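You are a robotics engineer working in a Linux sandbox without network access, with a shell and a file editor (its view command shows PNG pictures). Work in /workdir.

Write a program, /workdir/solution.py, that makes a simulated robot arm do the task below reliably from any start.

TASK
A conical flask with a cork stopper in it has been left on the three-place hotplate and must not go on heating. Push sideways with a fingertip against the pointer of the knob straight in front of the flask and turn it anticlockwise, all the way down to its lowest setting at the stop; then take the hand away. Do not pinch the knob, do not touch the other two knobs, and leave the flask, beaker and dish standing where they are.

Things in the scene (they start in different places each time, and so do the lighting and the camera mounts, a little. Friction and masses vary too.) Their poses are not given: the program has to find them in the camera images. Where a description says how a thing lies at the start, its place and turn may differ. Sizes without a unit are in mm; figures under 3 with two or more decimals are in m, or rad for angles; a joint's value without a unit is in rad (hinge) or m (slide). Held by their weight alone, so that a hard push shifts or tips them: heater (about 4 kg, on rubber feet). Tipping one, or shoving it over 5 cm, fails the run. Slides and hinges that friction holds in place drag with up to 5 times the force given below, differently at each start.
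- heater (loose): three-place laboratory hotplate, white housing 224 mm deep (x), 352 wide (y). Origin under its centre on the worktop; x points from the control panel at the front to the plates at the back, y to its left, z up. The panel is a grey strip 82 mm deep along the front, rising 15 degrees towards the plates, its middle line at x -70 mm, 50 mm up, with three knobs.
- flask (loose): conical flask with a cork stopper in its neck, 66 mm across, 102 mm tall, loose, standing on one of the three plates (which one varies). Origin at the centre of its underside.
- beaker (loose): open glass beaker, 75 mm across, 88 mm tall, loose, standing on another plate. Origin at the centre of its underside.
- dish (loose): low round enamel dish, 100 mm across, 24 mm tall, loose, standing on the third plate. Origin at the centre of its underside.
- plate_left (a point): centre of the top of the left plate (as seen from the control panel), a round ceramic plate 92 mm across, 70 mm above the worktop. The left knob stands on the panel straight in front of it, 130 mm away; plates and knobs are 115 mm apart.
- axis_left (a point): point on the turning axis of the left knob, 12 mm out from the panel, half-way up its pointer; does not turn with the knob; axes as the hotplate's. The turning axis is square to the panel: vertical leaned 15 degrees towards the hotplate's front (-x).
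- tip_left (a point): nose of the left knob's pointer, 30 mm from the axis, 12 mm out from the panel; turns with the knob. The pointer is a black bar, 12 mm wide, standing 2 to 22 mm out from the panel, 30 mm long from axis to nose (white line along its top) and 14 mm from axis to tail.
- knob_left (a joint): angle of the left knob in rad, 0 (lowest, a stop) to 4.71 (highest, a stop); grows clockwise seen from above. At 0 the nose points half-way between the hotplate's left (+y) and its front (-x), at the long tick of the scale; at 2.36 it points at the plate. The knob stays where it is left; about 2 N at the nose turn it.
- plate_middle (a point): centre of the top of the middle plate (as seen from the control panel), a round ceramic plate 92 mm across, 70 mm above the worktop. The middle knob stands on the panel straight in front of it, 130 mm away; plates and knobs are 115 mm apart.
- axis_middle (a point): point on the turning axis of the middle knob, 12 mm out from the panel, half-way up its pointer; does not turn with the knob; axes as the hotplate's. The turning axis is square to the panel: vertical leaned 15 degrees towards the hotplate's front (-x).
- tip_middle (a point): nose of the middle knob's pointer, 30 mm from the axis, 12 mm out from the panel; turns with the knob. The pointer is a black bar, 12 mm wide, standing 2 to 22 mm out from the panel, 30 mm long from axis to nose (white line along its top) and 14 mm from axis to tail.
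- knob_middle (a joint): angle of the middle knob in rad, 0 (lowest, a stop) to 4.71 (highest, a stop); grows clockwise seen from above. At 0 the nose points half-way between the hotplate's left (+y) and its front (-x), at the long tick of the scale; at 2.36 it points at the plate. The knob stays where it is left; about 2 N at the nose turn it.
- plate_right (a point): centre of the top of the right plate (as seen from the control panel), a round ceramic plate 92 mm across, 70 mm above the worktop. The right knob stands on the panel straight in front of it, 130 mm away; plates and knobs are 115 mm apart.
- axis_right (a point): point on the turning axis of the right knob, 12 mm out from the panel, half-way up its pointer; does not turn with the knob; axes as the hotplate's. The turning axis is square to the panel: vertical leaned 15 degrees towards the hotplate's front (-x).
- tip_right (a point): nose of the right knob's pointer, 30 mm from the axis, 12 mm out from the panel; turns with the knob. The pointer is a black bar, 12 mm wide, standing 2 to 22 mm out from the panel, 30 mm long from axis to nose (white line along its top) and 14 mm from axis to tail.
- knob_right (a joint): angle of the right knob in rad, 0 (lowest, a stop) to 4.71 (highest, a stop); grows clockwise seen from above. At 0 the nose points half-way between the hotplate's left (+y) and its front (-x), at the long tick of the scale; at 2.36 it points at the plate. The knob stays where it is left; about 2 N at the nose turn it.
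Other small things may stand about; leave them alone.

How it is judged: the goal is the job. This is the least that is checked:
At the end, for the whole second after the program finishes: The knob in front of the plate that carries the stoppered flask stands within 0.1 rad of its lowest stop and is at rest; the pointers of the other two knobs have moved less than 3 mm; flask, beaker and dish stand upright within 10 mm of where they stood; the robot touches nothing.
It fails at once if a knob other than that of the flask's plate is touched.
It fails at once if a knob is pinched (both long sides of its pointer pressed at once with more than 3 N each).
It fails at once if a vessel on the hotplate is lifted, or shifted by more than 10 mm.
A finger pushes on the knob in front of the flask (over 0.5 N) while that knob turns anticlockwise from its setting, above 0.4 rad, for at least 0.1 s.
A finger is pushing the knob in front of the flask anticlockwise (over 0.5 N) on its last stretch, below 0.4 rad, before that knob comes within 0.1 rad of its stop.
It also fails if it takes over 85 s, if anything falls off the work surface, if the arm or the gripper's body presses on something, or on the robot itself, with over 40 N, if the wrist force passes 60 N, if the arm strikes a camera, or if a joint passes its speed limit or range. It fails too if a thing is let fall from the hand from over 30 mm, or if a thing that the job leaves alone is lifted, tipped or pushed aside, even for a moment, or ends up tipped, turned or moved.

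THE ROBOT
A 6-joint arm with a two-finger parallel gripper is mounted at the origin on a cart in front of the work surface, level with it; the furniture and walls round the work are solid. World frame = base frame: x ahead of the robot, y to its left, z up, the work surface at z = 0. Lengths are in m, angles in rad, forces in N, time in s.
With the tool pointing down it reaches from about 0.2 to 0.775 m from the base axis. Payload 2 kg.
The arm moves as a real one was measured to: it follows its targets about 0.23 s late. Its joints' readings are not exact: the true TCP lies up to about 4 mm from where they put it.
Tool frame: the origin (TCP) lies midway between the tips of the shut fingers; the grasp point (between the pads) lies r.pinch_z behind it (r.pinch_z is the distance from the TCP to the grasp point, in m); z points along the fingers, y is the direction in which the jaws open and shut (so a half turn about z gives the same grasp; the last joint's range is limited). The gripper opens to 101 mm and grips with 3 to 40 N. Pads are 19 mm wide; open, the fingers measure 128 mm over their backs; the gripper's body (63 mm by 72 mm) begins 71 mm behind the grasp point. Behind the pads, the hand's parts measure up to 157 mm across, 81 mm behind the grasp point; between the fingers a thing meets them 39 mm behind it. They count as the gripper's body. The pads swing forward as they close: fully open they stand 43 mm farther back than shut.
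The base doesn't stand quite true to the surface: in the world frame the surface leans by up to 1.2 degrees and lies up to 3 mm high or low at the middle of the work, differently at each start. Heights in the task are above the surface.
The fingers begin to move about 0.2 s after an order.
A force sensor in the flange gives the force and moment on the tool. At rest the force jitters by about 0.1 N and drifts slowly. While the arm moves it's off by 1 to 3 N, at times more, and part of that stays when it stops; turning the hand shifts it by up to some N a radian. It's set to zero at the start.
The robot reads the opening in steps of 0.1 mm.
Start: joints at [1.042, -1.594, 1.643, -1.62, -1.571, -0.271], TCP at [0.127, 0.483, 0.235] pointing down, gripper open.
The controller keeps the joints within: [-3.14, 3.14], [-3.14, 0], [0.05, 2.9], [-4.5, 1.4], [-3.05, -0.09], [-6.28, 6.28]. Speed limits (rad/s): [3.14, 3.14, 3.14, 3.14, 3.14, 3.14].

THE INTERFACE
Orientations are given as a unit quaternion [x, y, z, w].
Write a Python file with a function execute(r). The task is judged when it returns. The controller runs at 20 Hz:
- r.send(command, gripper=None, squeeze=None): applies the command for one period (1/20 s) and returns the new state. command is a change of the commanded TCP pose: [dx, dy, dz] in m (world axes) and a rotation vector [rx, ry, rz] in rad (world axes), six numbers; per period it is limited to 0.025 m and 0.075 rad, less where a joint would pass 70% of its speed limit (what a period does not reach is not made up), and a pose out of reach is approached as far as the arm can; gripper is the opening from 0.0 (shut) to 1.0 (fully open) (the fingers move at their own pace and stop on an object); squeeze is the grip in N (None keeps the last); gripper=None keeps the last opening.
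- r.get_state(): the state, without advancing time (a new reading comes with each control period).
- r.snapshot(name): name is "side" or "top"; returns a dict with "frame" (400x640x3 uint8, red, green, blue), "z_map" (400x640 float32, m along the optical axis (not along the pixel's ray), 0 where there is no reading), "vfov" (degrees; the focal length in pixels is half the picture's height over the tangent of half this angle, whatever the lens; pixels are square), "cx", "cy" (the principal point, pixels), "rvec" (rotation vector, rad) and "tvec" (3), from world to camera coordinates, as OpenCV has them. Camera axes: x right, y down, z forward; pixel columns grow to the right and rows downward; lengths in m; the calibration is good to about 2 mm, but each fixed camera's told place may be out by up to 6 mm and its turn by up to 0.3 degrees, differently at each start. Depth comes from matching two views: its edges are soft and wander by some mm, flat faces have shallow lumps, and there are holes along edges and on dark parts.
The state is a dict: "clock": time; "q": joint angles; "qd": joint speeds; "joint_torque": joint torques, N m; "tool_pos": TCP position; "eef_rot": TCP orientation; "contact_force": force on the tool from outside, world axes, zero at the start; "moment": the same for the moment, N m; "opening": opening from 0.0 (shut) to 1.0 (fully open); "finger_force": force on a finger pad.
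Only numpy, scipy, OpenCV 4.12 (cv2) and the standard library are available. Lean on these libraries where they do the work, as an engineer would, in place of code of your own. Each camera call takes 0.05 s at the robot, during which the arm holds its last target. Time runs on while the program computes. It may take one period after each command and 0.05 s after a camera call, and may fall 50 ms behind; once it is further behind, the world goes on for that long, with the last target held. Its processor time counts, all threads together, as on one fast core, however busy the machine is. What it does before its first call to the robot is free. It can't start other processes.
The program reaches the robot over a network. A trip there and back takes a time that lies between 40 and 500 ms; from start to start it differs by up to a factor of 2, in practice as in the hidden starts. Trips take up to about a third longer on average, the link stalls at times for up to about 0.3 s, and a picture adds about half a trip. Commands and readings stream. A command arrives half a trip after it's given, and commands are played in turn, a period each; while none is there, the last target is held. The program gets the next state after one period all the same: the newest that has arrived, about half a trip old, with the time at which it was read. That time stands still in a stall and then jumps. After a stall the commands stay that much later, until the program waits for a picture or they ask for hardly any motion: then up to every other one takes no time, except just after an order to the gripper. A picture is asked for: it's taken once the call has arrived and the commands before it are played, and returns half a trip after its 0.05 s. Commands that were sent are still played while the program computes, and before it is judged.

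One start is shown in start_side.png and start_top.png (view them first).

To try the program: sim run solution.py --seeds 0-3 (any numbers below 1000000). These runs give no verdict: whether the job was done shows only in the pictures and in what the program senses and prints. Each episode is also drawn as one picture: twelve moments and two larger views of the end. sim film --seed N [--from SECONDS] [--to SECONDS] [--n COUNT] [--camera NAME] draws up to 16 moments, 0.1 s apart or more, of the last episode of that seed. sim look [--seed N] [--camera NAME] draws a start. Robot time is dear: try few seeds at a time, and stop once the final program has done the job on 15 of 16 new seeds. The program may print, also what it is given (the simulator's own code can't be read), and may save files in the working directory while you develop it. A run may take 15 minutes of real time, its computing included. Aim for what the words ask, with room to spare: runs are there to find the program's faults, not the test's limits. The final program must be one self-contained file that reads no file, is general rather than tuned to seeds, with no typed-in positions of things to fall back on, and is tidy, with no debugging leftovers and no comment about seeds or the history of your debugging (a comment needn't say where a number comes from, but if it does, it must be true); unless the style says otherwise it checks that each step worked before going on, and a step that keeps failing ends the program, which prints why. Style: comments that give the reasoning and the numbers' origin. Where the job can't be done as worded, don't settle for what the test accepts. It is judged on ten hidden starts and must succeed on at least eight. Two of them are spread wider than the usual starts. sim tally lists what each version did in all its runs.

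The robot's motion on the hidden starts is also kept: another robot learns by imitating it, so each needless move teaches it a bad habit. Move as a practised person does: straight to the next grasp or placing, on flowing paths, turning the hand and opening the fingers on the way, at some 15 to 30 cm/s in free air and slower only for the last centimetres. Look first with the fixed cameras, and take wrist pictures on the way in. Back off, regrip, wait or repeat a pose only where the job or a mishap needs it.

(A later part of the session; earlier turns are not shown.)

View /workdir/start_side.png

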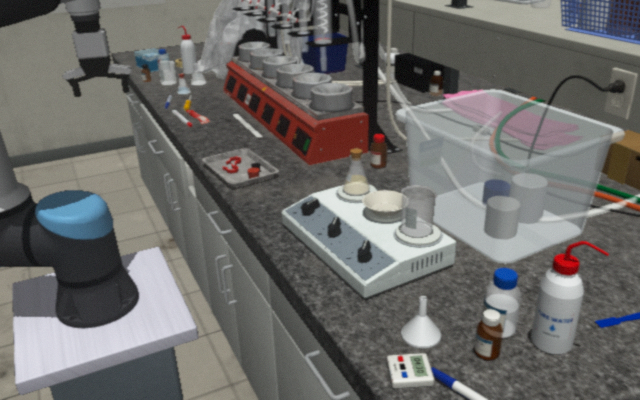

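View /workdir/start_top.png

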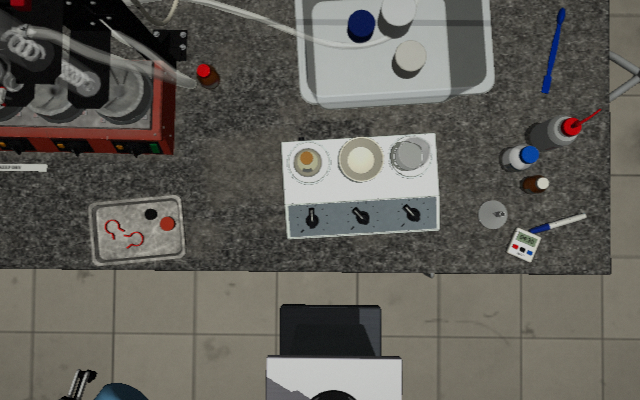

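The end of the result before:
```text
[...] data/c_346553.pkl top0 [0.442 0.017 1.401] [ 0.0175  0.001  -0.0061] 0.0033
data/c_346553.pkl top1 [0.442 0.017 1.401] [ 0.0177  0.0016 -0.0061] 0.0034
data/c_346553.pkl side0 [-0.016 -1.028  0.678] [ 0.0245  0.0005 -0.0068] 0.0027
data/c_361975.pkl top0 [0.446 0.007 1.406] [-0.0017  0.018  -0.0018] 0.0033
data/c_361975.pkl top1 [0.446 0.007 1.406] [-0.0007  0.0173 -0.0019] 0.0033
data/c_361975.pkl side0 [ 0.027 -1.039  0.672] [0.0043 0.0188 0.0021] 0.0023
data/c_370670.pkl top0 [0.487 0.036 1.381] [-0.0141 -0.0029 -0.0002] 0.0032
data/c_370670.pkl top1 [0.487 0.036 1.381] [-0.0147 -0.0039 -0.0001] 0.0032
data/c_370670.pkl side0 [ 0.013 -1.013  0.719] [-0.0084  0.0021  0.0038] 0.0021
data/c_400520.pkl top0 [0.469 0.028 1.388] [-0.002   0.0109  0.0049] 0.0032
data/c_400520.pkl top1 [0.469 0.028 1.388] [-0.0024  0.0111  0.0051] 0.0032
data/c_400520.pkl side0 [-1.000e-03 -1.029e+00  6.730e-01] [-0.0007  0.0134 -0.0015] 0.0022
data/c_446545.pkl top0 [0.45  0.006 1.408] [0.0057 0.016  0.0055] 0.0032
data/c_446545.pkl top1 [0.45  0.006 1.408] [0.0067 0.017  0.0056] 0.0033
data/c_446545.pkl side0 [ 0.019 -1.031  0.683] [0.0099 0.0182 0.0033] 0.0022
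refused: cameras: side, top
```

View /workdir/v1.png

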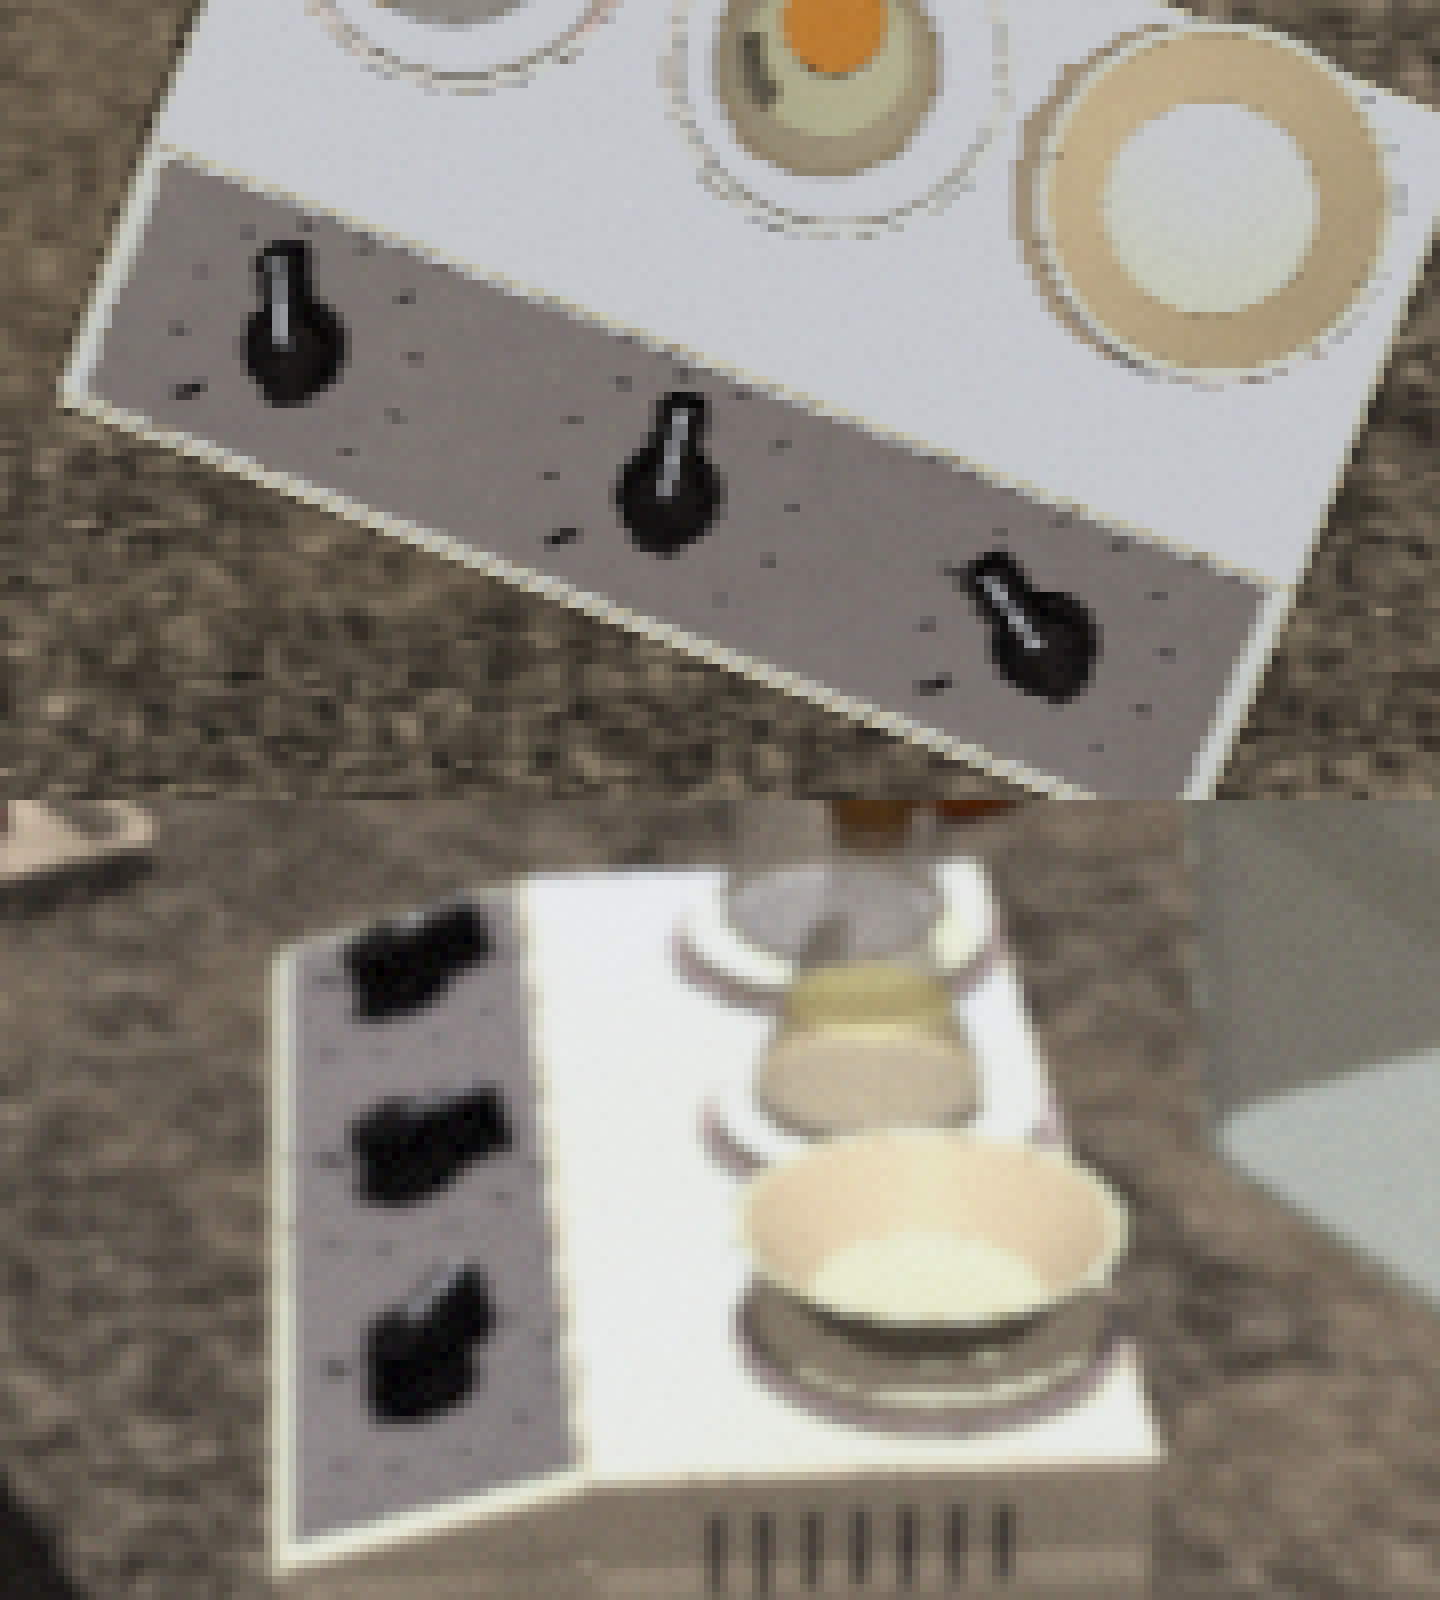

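```bash
cd /workdir; cat > cap2.py <<'E'
import numpy as np, pickle
from scipy.spatial.transform import Rotation as Ro
def execute(r):
    s=r.get_state(); P=[s['tool_pos'].copy(),Ro.from_quat(s['eef_rot'])]
    log=[]
    def go(p,R,T):
        p0,R0=P; rv=(R*R0.inv()).as_rotvec(); n=int(T*20); a=0
        for i in range(1,n+1):
            u=i/n; b=u*u*(3-2*u)
            st=r.send(np.r_[(p-p0)*(b-a),rv*(b-a)],gripper=0.0); a=b
            log.append((p0+(p-p0)*b,st))
        P[:]=[p,R]
    def down(yaw): return Ro.from_euler('z',yaw,degrees=True)*Ro.from_euler('x',180,degrees=True)
    out=[]
    def shot(n):
        for i in range(14): log.append((P[0],r.send(np.zeros(6))))
        out.append((r.snapshot(n),r.get_state()))
    go(np.array([.42,0,.44]),down(60),2.2)
    go(np.array([.2,-.6,.46]),down(66),2.4); shot('side')
    go(P[0],down(21),.9); shot('side')
    go(P[0],down(-24),.9); shot('side')
    go(P[0],Ro.from_rotvec(-np.radians(60)*np.array([.91,-.41,0]))*down(-24),1.5); shot('side')
    pickle.dump((out,log),open('data/hand.pkl','wb'))
E
sim run cap2.py --seeds 6; python3 - <<'E'
import pickle,cv2,numpy as np
out,log=pickle.load(open('/workdir/data/hand.pkl','rb'))
ims=[]
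for t,s in out:
    print(s['tool_pos'],s['opening'],s['contact_force'],s['finger_force'])
    z=t['z_map'];zc=cv2.applyColorMap(np.clip((0.62-z)/0.25*255,0,255).astype(np.uint8),cv2.COLORMAP_TURBO); zc[z==0]=0
    ims.append(np.vstack([t['frame'][:300,200:480,::-1],zc[:300,200:480]]))
cv2.imwrite('/workdir/v1.png',cv2.resize(np.hstack(ims),None,fx=1.75,fy=1.75,interpolation=cv2.INTER_CUBIC))
for p,s in log[:70:2]: print(round(s['clock'],3),p.round(4),s['tool_pos'].round(4),s['contact_force'].round(1),round(s['opening'],2))
E
```

View /workdir/v1.png

```text
seed 6: ran (14.87 s)
  peaks (forces smoothed over 0.04 s; joint_speed as a share of its limit): {'wrist_N': 1.67, 'joint_speed': 0.47}
seed 6 drawn, picture: /workdir/pics/film_7_6.png
1 run
[ 0.20000866 -0.59998285  0.46000106] -0.0 [-0.04223877  0.1758203   0.29427408] 0.0
[ 0.19999176 -0.60000162  0.45999597] -0.0 [ 1.7638667  -1.84428326  0.01230063] 0.0
[ 0.19999901 -0.59999974  0.46000033] -0.0 [ 1.19476997 -3.96485585  0.16363462] 0.0
[ 0.20000144 -0.59999875  0.46000086] -0.0 [ 0.94846164 -5.35127771  0.79184349] 0.0
0.0 [0.1279 0.4827 0.2353] [0.1275 0.4835 0.235 ] [0. 0. 0.] 1.0
0.0 [0.1314 0.477  0.2377] [0.1275 0.4835 0.235 ] [0. 0. 0.] 1.0
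0.042 [0.1379 0.4662 0.2423] [0.1275 0.4835 0.235 ] [-0.   0.3 -0.3] 1.0
0.133 [0.1473 0.4507 0.2489] [0.1275 0.4835 0.235 ] [ 0.1  0.2 -0.1] 1.0
0.217 [0.1592 0.4311 0.2572] [0.1275 0.4835 0.235 ] [ 0.2 -0.1  0.3] 1.0
0.342 [0.1732 0.4079 0.267 ] [0.1276 0.4833 0.235 ] [ 0.2  0.2 -0.1] 1.0
0.433 [0.189  0.3818 0.2781] [0.1284 0.482  0.2356] [-0.3  0.9  0.2] 0.99
0.542 [0.2063 0.3532 0.2902] [0.1315 0.4769 0.2377] [-0.1  1.2 -0.4] 0.92
0.642 [0.2247 0.3227 0.3032] [0.137  0.468  0.2415] [-0.4  0.6 -0.7] 0.81
0.733 [0.244  0.2909 0.3167] [0.1434 0.4577 0.246 ] [-0.6  0.7  1.3] 0.69
0.833 [0.2638 0.2582 0.3305] [0.153  0.4425 0.2525] [0.1 0.9 0.7] 0.53
0.933 [0.2837 0.2253 0.3445] [0.1652 0.4232 0.2609] [-0.6  2.4 -1.4] 0.36
0.95 [0.3035 0.1926 0.3583] [0.1675 0.4196 0.2625] [-0.8  2.9 -1.8] 0.34
0.95 [0.3227 0.1607 0.3718] [0.1675 0.4196 0.2625] [-0.8  2.9 -1.8] 0.34
1.242 [0.3412 0.1303 0.3848] [0.2155 0.3434 0.2952] [ 3.4 -0.5  0.6] 0.0
1.333 [0.3585 0.1017 0.3969] [0.2323 0.3164 0.3067] [ 3.3 -0.9  1.5] -0.0
1.433 [0.3743 0.0755 0.408 ] [0.2444 0.2949 0.3156] [ 0.8 -0.2  0.2] -0.0
1.542 [0.3883 0.0524 0.4178] [0.2534 0.2782 0.3223] [ 0.7 -0.2  0.8] -0.0
1.633 [0.4001 0.0328 0.4261] [0.2656 0.2584 0.3308] [-2.   0.9 -0.9] -0.0
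1.733 [0.4095 0.0173 0.4327] [0.2827 0.2317 0.3423] [-0.5  0.8  0.6] -0.0
1.833 [0.4161 0.0064 0.4373] [0.3013 0.2021 0.355 ] [-0.3 -0.3 -0.6] -0.0
1.908 [0.4196 0.0007 0.4397] [0.3153 0.1793 0.3648] [-0.8  0.1  0.2] -0.0
2.033 [ 0.4197 -0.0008  0.44  ] [0.338  0.1419 0.3808] [ 0.3 -0.3 -0.7] -0.0
2.142 [ 0.4175 -0.0067  0.4402] [0.3563 0.111  0.3939] [ 0.5  0.9 -0.3] -0.0
2.242 [ 0.4133 -0.0182  0.4406] [0.3717 0.0847 0.4051] [ 0.  -1.1 -0.3] -0.0
2.317 [ 0.4073 -0.0346  0.4412] [0.3822 0.0668 0.4126] [ 1.1 -0.4  0.1] -0.0
2.425 [ 0.3997 -0.0554  0.4418] [0.3953 0.0441 0.4221] [ 1.3 -0.5  0.1] -0.0
2.533 [ 0.3906 -0.0801  0.4427] [0.4057 0.0259 0.4296] [ 2.  -0.7  1.4] -0.0
2.642 [ 0.3803 -0.1082  0.4436] [0.413  0.0129 0.4348] [ 1.1 -0.6  0.4] -0.0
2.725 [ 0.369  -0.1392  0.4446] [0.4163 0.0067 0.4372] [ 1.5 -0.1 -0.6] -0.0
2.833 [ 0.3568 -0.1725  0.4457] [0.4176 0.0005 0.4389] [ 1.1 -0.5  0.8] -0.0
2.917 [ 0.3439 -0.2076  0.4469] [ 0.4168 -0.0055  0.4396] [ 0.6  0.2 -1.2] -0.0
3.042 [ 0.3305 -0.244   0.4481] [ 0.4128 -0.0191  0.4404] [ 0.1  1.4 -0.1] -0.0
3.125 [ 0.3169 -0.2813  0.4494] [ 0.4086 -0.0318  0.441 ] [0.6 1.2 1.3] -0.0
3.233 [ 0.3031 -0.3187  0.4506] [ 0.4014 -0.0528  0.4418] [1.3 1.6 1. ] -0.0
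```

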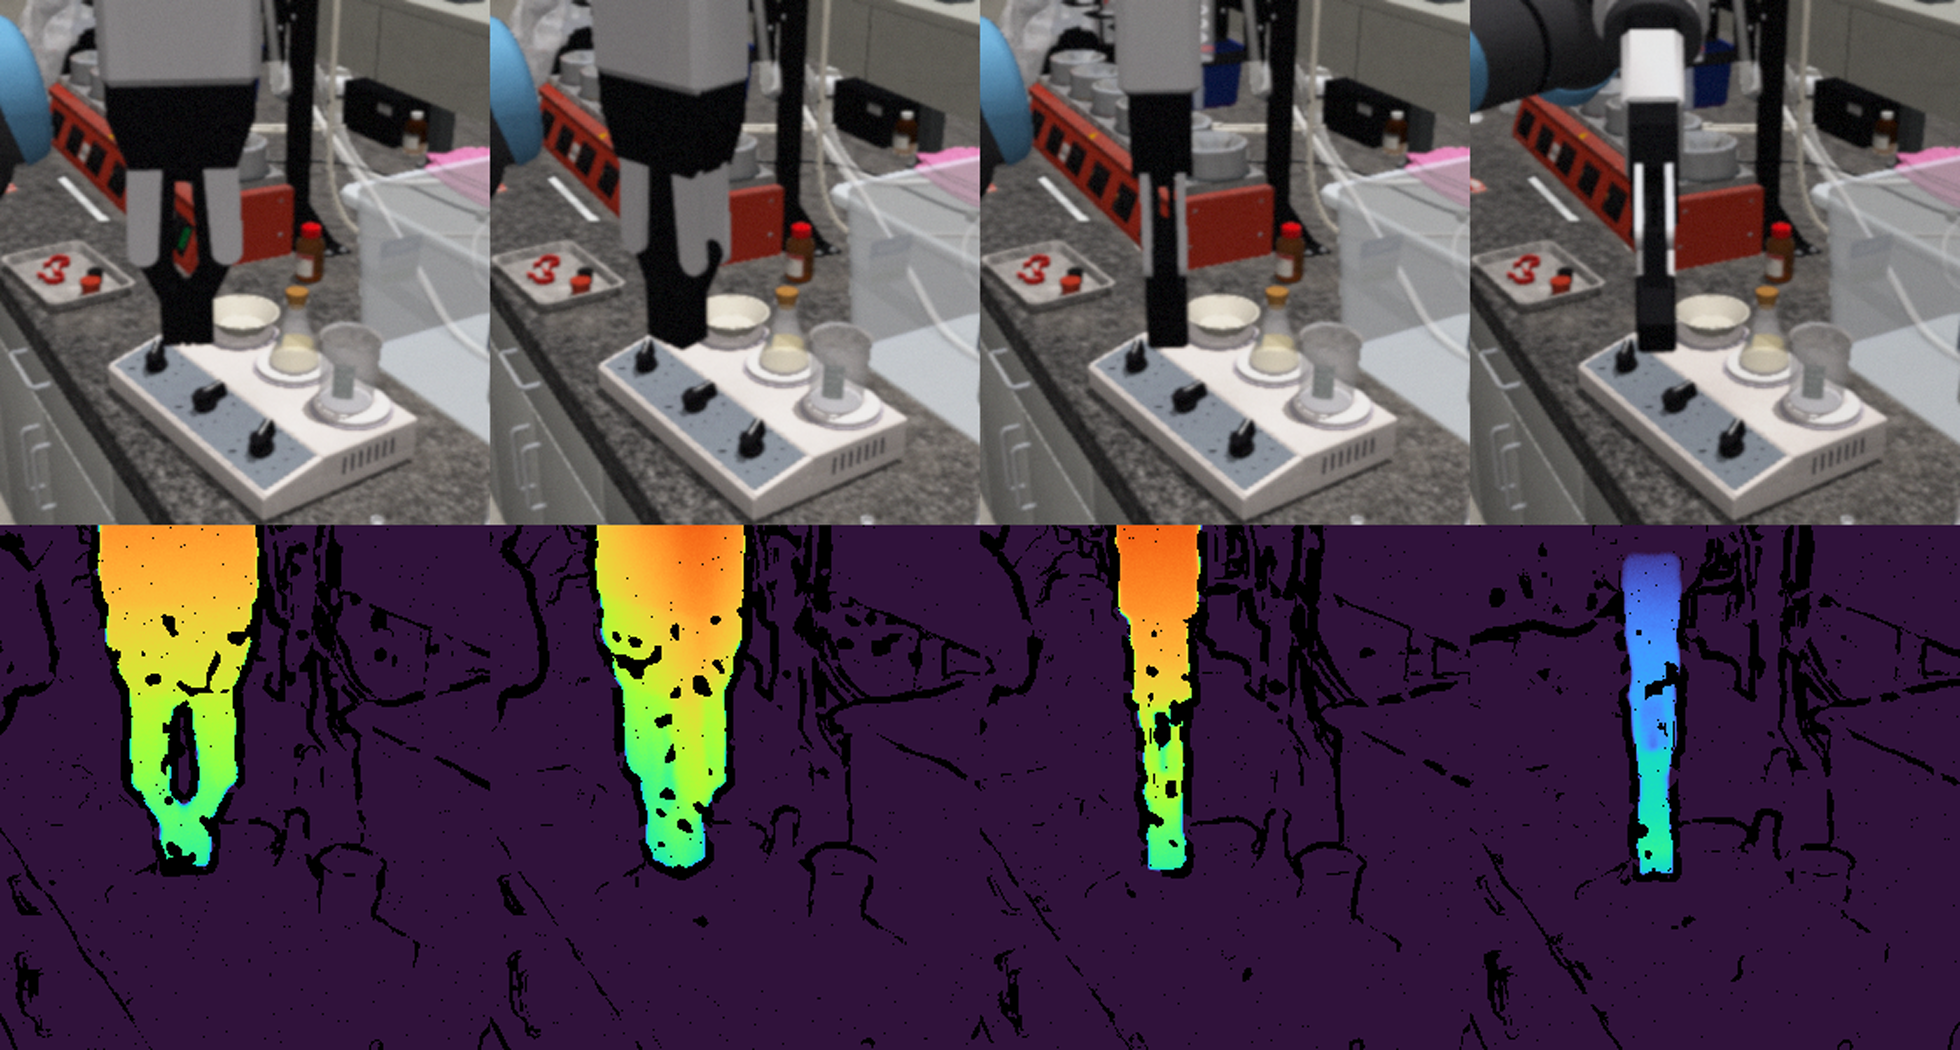

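```bash
cd /workdir; cat > m.py <<'E'
import pickle,cv2,numpy as np
from scipy.spatial.transform import Rotation as Ro
out,log=pickle.load(open('/workdir/data/hand.pkl','rb'))
def proj(t,P):
    f=200/np.tan(np.radians(t['vfov'])/2);C=P@cv2.Rodrigues(np.array(t['rvec']))[0].T+t['tvec']
    return C[...,:2]/C[...,2:]*f+[t['cx'],t['cy']]
ims=[]
for (t,s),ax,off in zip([out[0],out[0],out[2],out[3]],(1,1,0,0),(-.0095,-.018,.013,.013)):
    R=Ro.from_quat(s['eef_rot']).as_matrix()
    c=-cv2.Rodrigues(np.array(t['rvec']))[0].T@t['tvec']; print(R.T@(c-s['tool_pos']))
    zz,aa=np.mgrid[-.170:.02:.0002,-.05:.05:.0002]
    L=np.zeros(zz.shape+(3,));L[...,2]=zz;L[...,ax]=aa;L[...,1-ax]=off
    uv=proj(t,L@R.T+s['tool_pos']).astype(np.float32)
    im=cv2.remap(t['frame'][...,::-1],uv,None,cv2.INTER_CUBIC)
    im=(255*(im/255)**.6).astype(np.uint8)
    im[::50,::3]=(0,255,0);im[::3,::50]=(0,255,0);im[850]=(0,0,255);im[:,250]=(0,0,255)
    ims.append(im)
cv2.imwrite('v1.png',np.hstack(ims))
E
python3 m.py
```

View /workdir/v1.png

```text
[-0.46895409  0.00237286 -0.25248642]
[-0.46895409  0.00237286 -0.25248642]
[ 0.00234167  0.46893904 -0.25247946]
[0.00242972 0.45369988 0.27893942]
```

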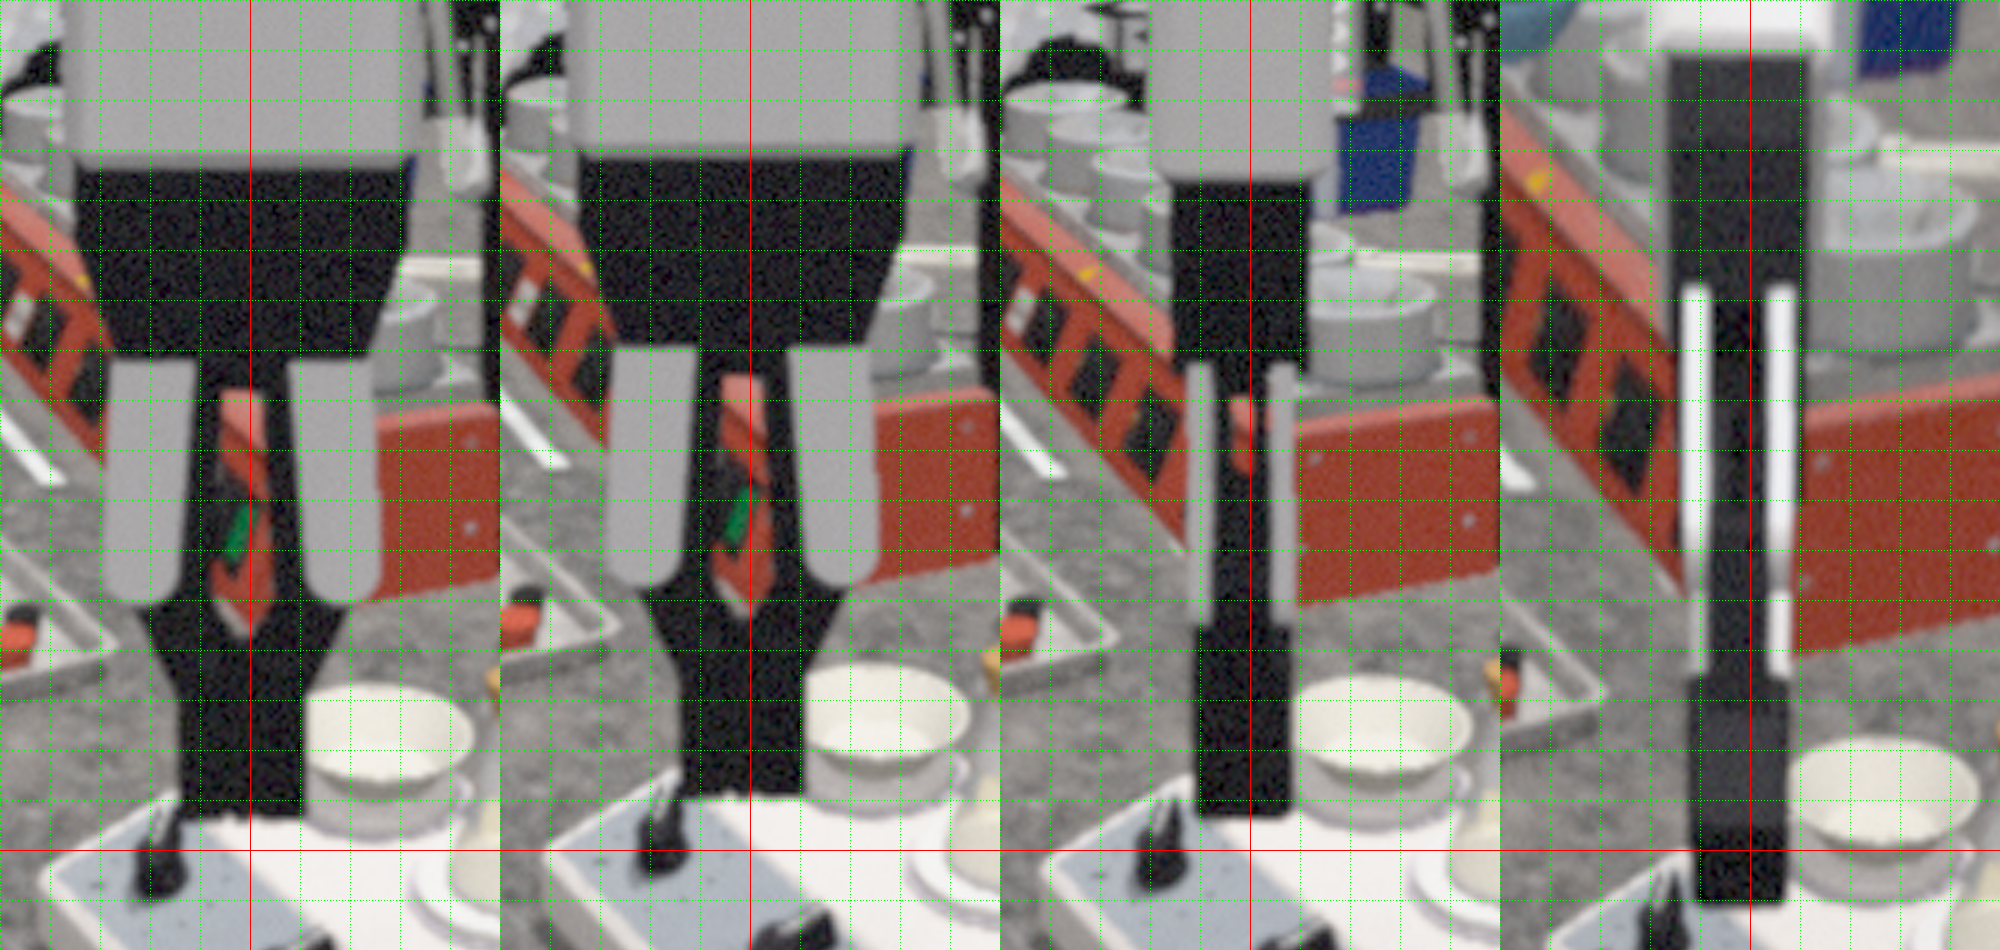

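```bash
cd /workdir; cat > vision.py <<'E'
import cv2
import numpy as np
from scipy.optimize import least_squares
from scipy.spatial.transform import Rotation

# ---- The hotplate, from the task's description (m, rad) ----
HOUSING = (0.224, 0.352)
PANEL_MIDDLE_X, PANEL_MIDDLE_Z = -0.070, 0.050
PANEL_DEPTH = 0.082
PANEL_SLOPE = np.radians(15)
DECK_Z = PANEL_MIDDLE_Z + PANEL_DEPTH / 2 * np.sin(PANEL_SLOPE)
PLATE_X = PANEL_MIDDLE_X + 0.130
PLACE_Y = (0.115, 0.0, -0.115)
PLACE_NAMES = ("left", "middle", "right")
NOSE, TAIL, POINTER_HALF_WIDTH = 0.030, 0.014, 0.006
POINTER_BOTTOM, POINTER_TOP = 0.002, 0.022
BEARING_AT_STOP = np.radians(135)
HIGHEST_SETTING = 4.71
SKIRT_RADIUS, SKIRT_HEIGHT = 0.0145, 0.005
LINE = [0.002,0.028,0.0012]
BLUR = 0.7

class Failure(Exception):
    """A step did not work; the message says why."""


class Frame:
    """A rigid pose: maps points of its own axes to those of its parent."""

    def __init__(self, origin=(0, 0, 0), rotation=Rotation.identity()):
        self.origin, self.rotation = np.array(origin, float), rotation

    def __call__(self, points):
        return self.rotation.apply(points) + self.origin

    def __mul__(self, child):
        return Frame(self(child.origin), self.rotation * child.rotation)

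    def local(self, points):
        return self.rotation.apply(points - self.origin, inverse=True)

    def shifted(self, offset):
        return Frame(self.origin + offset, self.rotation)


def about_z(angle):
    return Rotation.from_rotvec([0, 0, angle])


def panel_frame(heater, place):
    """Origin where a knob's axis meets the panel, z along that axis, x up the panel."""
    return heater * Frame((PANEL_MIDDLE_X, PLACE_Y[place], PANEL_MIDDLE_Z),
                          Rotation.from_rotvec([0, -PANEL_SLOPE, 0]))


def pointer_frame(panel, setting):
    """As the panel's frame, but with x towards the pointer's nose."""
    return panel * Frame(rotation=about_z(BEARING_AT_STOP - setting))


def box(xs, ys, zs):
    return np.array([(x, y, z) for x in xs for y in ys for z in zs], float)


class Picture:
    """One snapshot, with the geometry of its camera."""

    def __init__(self, shot):
        self.grey = cv2.cvtColor(shot["frame"], cv2.COLOR_RGB2GRAY).astype(np.float32)
        self.depth = shot["z_map"]
        self.focal = self.grey.shape[0] / 2 / np.tan(np.radians(shot["vfov"]) / 2)
        self.centre = np.array([shot["cx"], shot["cy"]])
        to_world = Rotation.from_rotvec(np.ravel(shot["rvec"])).inv()
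        self.pose = Frame(-to_world.apply(np.ravel(shot["tvec"])), to_world)

    def project(self, points):
        p = self.pose.local(points)
        return p[..., :2] / p[..., 2:] * self.focal + self.centre

    def cloud(self, step=1):
        """World points of the pixels that have a depth."""
        depth = self.depth[::step, ::step]
        v, u = np.nonzero(depth)
        rays = np.c_[(np.c_[u, v] * step - self.centre) / self.focal, np.ones(len(u))]
        return self.pose(rays * depth[v, u][:, None])

    def sample(self, image, points):
        u, v = np.rint(self.project(points)).astype(int).T
        return image[v.clip(0, image.shape[0] - 1), u.clip(0, image.shape[1] - 1)]

    def sight_line(self, point):
        """Rows: two unit vectors across the line of sight to a point, and one along it."""
        along = point - self.pose.origin
        along /= np.linalg.norm(along)
        across = np.cross(along, [1, 0, 0])
        across /= np.linalg.norm(across)
        return np.array([across, np.cross(along, across), along])

    def depth_excess(self, points):
        """How much farther than these surface points the depth map puts the surface."""
        seen = self.sample(self.depth, points)
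        excess = (seen - self.pose.local(points)[:, 2])[seen > 0]
        return excess


class Window:
    """A part of a picture, on which convex solids are drawn for comparison with it."""
    FINE = 4

    def __init__(self, picture, points, margin):
        self.picture = picture
        pixels = picture.project(points)
        self.corner = np.maximum(np.floor(pixels.min(0)) - margin, 0).astype(int)
        end = np.minimum(np.ceil(pixels.max(0)) + margin, picture.grey.shape[::-1]).astype(int)
        self.size = end - self.corner
        if self.size.min() < margin:
            raise Failure("something that I must look at is outside the picture")
        self.area = np.s_[self.corner[1]:end[1], self.corner[0]:end[0]]

    def draw(self, frame, solids, background):
        """Paint (corners, shade) solids in order, with sub-pixel edges and the lens's blur."""
        canvas = np.full(self.size[::-1] * self.FINE, background, np.float32)
        pixels = self.picture.project(frame(np.vstack([corners for corners, _ in solids])))
        fine = np.rint(((pixels - self.corner + 0.5) * self.FINE - 0.5) * 16).astype(np.int32)
        first = 0
        for corners, shade in solids:
            cv2.fillConvexPoly(canvas, cv2.convexHull(fine[first:first + len(corners)]), shade, shift=4)
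            first += len(corners)
        canvas = cv2.resize(canvas, tuple(self.size), interpolation=cv2.INTER_AREA)
        return cv2.GaussianBlur(canvas, (0, 0), BLUR)


def fit(residuals, steps, rounds=8):
    """Least squares from zero; drawings change in small jumps, so differences use wide steps."""
    def jacobian(x):
        return np.column_stack([(residuals(x + d) - residuals(x - d)) / (2 * d.sum())
                                for d in np.diag(steps)])
    return least_squares(residuals, np.zeros(len(steps)), jacobian, x_scale=steps,
                         max_nfev=rounds, ftol=1e-3)


def find_worktop(cloud):
    """The worktop as a frame: it lies near z = 0 but leans a little."""
    near = cloud[(np.abs(cloud[:, 2]) < 0.025) & (np.hypot(cloud[:, 0], cloud[:, 1]) < 0.8) & (cloud[:, 0] > 0.25)][::5]
    design = np.c_[near[:, :2], np.ones(len(near))]
    a, b, c = least_squares(lambda k: design @ k - near[:, 2], np.zeros(3), lambda k: design,
                            loss="cauchy", f_scale=0.004).x
    return Frame((0, 0, c), Rotation.from_rotvec([b, -a, 0]))


def find_housing(cloud, worktop):
    """Rough pose of the hotplate: its height profile matched to the height map, turn by turn."""
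    cell, corner, shape = 0.005, np.array([0.1, -0.65]), (170, 260)
    points = worktop.local(cloud)
    cells = np.rint((points[:, :2] - corner) / cell).astype(int)
    inside = ((cells >= 0) & (cells < shape)).all(1)
    index = np.ravel_multi_index(cells[inside].T, shape)
    total = np.bincount(index, points[inside, 2].clip(0, DECK_Z), np.prod(shape))
    count = np.bincount(index, minlength=np.prod(shape))
    total, count = (cv2.blur(a.reshape(shape).astype(np.float32), (3, 3)) for a in (total, count))
    heights = total / np.maximum(count, 1e-3)
    half = 44
    gx, gy = np.mgrid[-half:half + 1, -half:half + 1] * cell
    best = (np.inf,)
    for yaw in np.radians(np.arange(-88, 89, 4)):
        x, y = np.cos(yaw) * gx + np.sin(yaw) * gy, np.cos(yaw) * gy - np.sin(yaw) * gx
        outside = np.maximum(np.abs(x) - HOUSING[0] / 2, np.abs(y) - HOUSING[1] / 2)
        profile = np.minimum(PANEL_MIDDLE_Z + (x - PANEL_MIDDLE_X) * np.tan(PANEL_SLOPE), DECK_Z)
        mask = (outside < 0.025).astype(np.float32)
        misfit = cv2.matchTemplate(heights, (profile * (outside < 0)).astype(np.float32), cv2.TM_SQDIFF, mask=mask)
        least, _, (j, i), _ = cv2.minMaxLoc(misfit)
        best = min(best, (least / mask.sum(), yaw, i, j))
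    misfit, yaw, i, j = best
    print('rms',np.sqrt(misfit))
    return worktop * Frame((*(corner + cell * np.array([i + half, j + half])), 0), about_z(yaw))


def knob_solids():
    turn = np.linspace(0, 2 * np.pi, 16, endpoint=False)
    skirt = np.array([(SKIRT_RADIUS * np.cos(a), SKIRT_RADIUS * np.sin(a), z) for a in turn for z in (0, SKIRT_HEIGHT)])
    return [(skirt, KNOB_SHADE),
            (box((-TAIL, NOSE), (-POINTER_HALF_WIDTH, POINTER_HALF_WIDTH), (POINTER_BOTTOM, POINTER_TOP)), KNOB_SHADE),
            (box(LINE[:2], (-LINE[2], LINE[2]), (POINTER_TOP,)), LINE_SHADE)]
KNOB_SHADE=0.17; LINE_SHADE=1.0; SHADOW=0.6
KNOB = knob_solids()

class KnobView:
    """One knob in one picture, in shades relative to the panel's grey."""

    def __init__(self, picture, panel):
        self.window = Window(picture, panel(box((-NOSE, NOSE), (-NOSE, NOSE), (0, POINTER_TOP))), 4)
        around = panel(box(np.linspace(-0.03, 0.03, 9), (-0.045,-0.04,-0.035, 0.035,0.04, 0.045), (0,)))
        panel_grey = np.median(picture.sample(picture.grey, around))
        self.seen = np.minimum(picture.grey[self.window.area] / panel_grey, SHADOW)
        outline = panel(box((-0.04, 0.04), (-0.055, 0.055), (0,)))
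        self.weight = 1-self.window.draw(panel, [(box((-0.038, 0.06), (-0.052, 0.052), (0,)), 0.0)], 1.0)

    def drawn(self, panel, setting):
        return np.minimum(self.window.draw(pointer_frame(panel, setting), KNOB, 1.0), SHADOW)

    def residuals(self, panel, setting):
        return ((self.drawn(panel, setting) - self.seen) * self.weight).ravel()

    def search(self, panel):
        """Best match over all settings and nearby pixels: (setting, shift in pixels)."""
        reach = 6
        seen = cv2.copyMakeBorder(SHADOW + (self.seen - SHADOW) * self.weight, *[reach] * 4, cv2.BORDER_CONSTANT, value=SHADOW)
        best = (np.inf,)
        for setting in np.arange(0, HIGHEST_SETTING + 0.1, 0.2):
            least, _, at, _ = cv2.minMaxLoc(cv2.matchTemplate(seen, self.drawn(panel, setting), cv2.TM_SQDIFF))
            best = min(best, (least, setting, at))
        return best[1], np.array(best[2]) - reach
E
cat > t1.py <<'E'
from vision import *
import vision,pickle,glob,time
data=[]
for f in sorted(glob.glob('data/c_*.pkl')):
    d=pickle.load(open(f,'rb'))
    t=time.process_time()
    top=Picture(d['top0']);cl=top.cloud();wt=find_worktop(cl);t1=time.process_time();H=find_housing(cl,wt);t2=time.process_time()
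    L=H.local(cl)
    print(H.origin.round(4),H.rotation.as_euler('xyz',degrees=True).round(2),[np.median(L[np.hypot(L[:,0]-PLATE_X,L[:,1]-y)<.018,2]).round(3) for y in PLACE_Y],t1-t,t2-t1)
    for k in range(3):
        p=panel_frame(H,k); print(KnobView(top,p).search(p))
E
OMP_NUM_THREADS=1 python3 t1.py
```

```text
rms 0.008700503
[ 0.5299  0.15   -0.0065] [ 0.12  1.11 -4.  ] [np.float64(0.154), np.float64(0.073), np.float64(0.074)] 0.030546134000000003 0.11348159900000004
(np.float64(1.6), array([0, 1]))
(np.float64(1.6), array([1, 1]))
(np.float64(2.2), array([1, 1]))
rms 0.007864172
[ 0.5049 -0.14   -0.0053] [ 0.12 -0.94 -0.  ] [np.float64(0.072), np.float64(0.072), np.float64(0.16)] 0.020000968000000008 0.11693453499999995
(np.float64(2.2), array([-3,  0]))
(np.float64(2.2), array([-3,  1]))
(np.float64(1.6), array([-3,  1]))
rms 0.008875578
[ 0.55    0.02   -0.0013] [  0.87   0.55 -24.  ] [np.float64(0.071), np.float64(0.164), np.float64(0.072)] 0.016896990999999972 0.11295436999999997
(np.float64(2.0), array([0, 3]))
(np.float64(2.2), array([1, 2]))
(np.float64(1.4000000000000001), array([1, 1]))
rms 0.009321799
[ 0.5649  0.025  -0.0015] [ -0.33   0.72 -16.  ] [np.float64(0.155), np.float64(0.073), np.float64(0.072)] 0.016241152000000092 0.11266483999999999
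(np.float64(2.4000000000000004), array([0, 3]))
(np.float64(1.6), array([-1,  2]))
(np.float64(2.0), array([0, 1]))
rms 0.012298942
[ 0.59   -0.055   0.0044] [0.67 0.1  4.  ] [np.float64(0.073), np.float64(0.166), np.float64(0.074)] 0.014138054999999983 0.11369765900000006
(np.float64(2.0), array([-2,  1]))
(np.float64(1.6), array([-2,  1]))
(np.float64(1.8), array([-2,  2]))
rms 0.008884189
[0.55   0.005  0.0066] [ 0.91 -0.38  4.  ] [np.float64(0.074), np.float64(0.16), np.float64(0.071)] 0.0151229100000001 0.11284307999999998
(np.float64(2.2), array([0, 1]))
(np.float64(1.8), array([0, 0]))
(np.float64(1.6), array([0, 0]))
```

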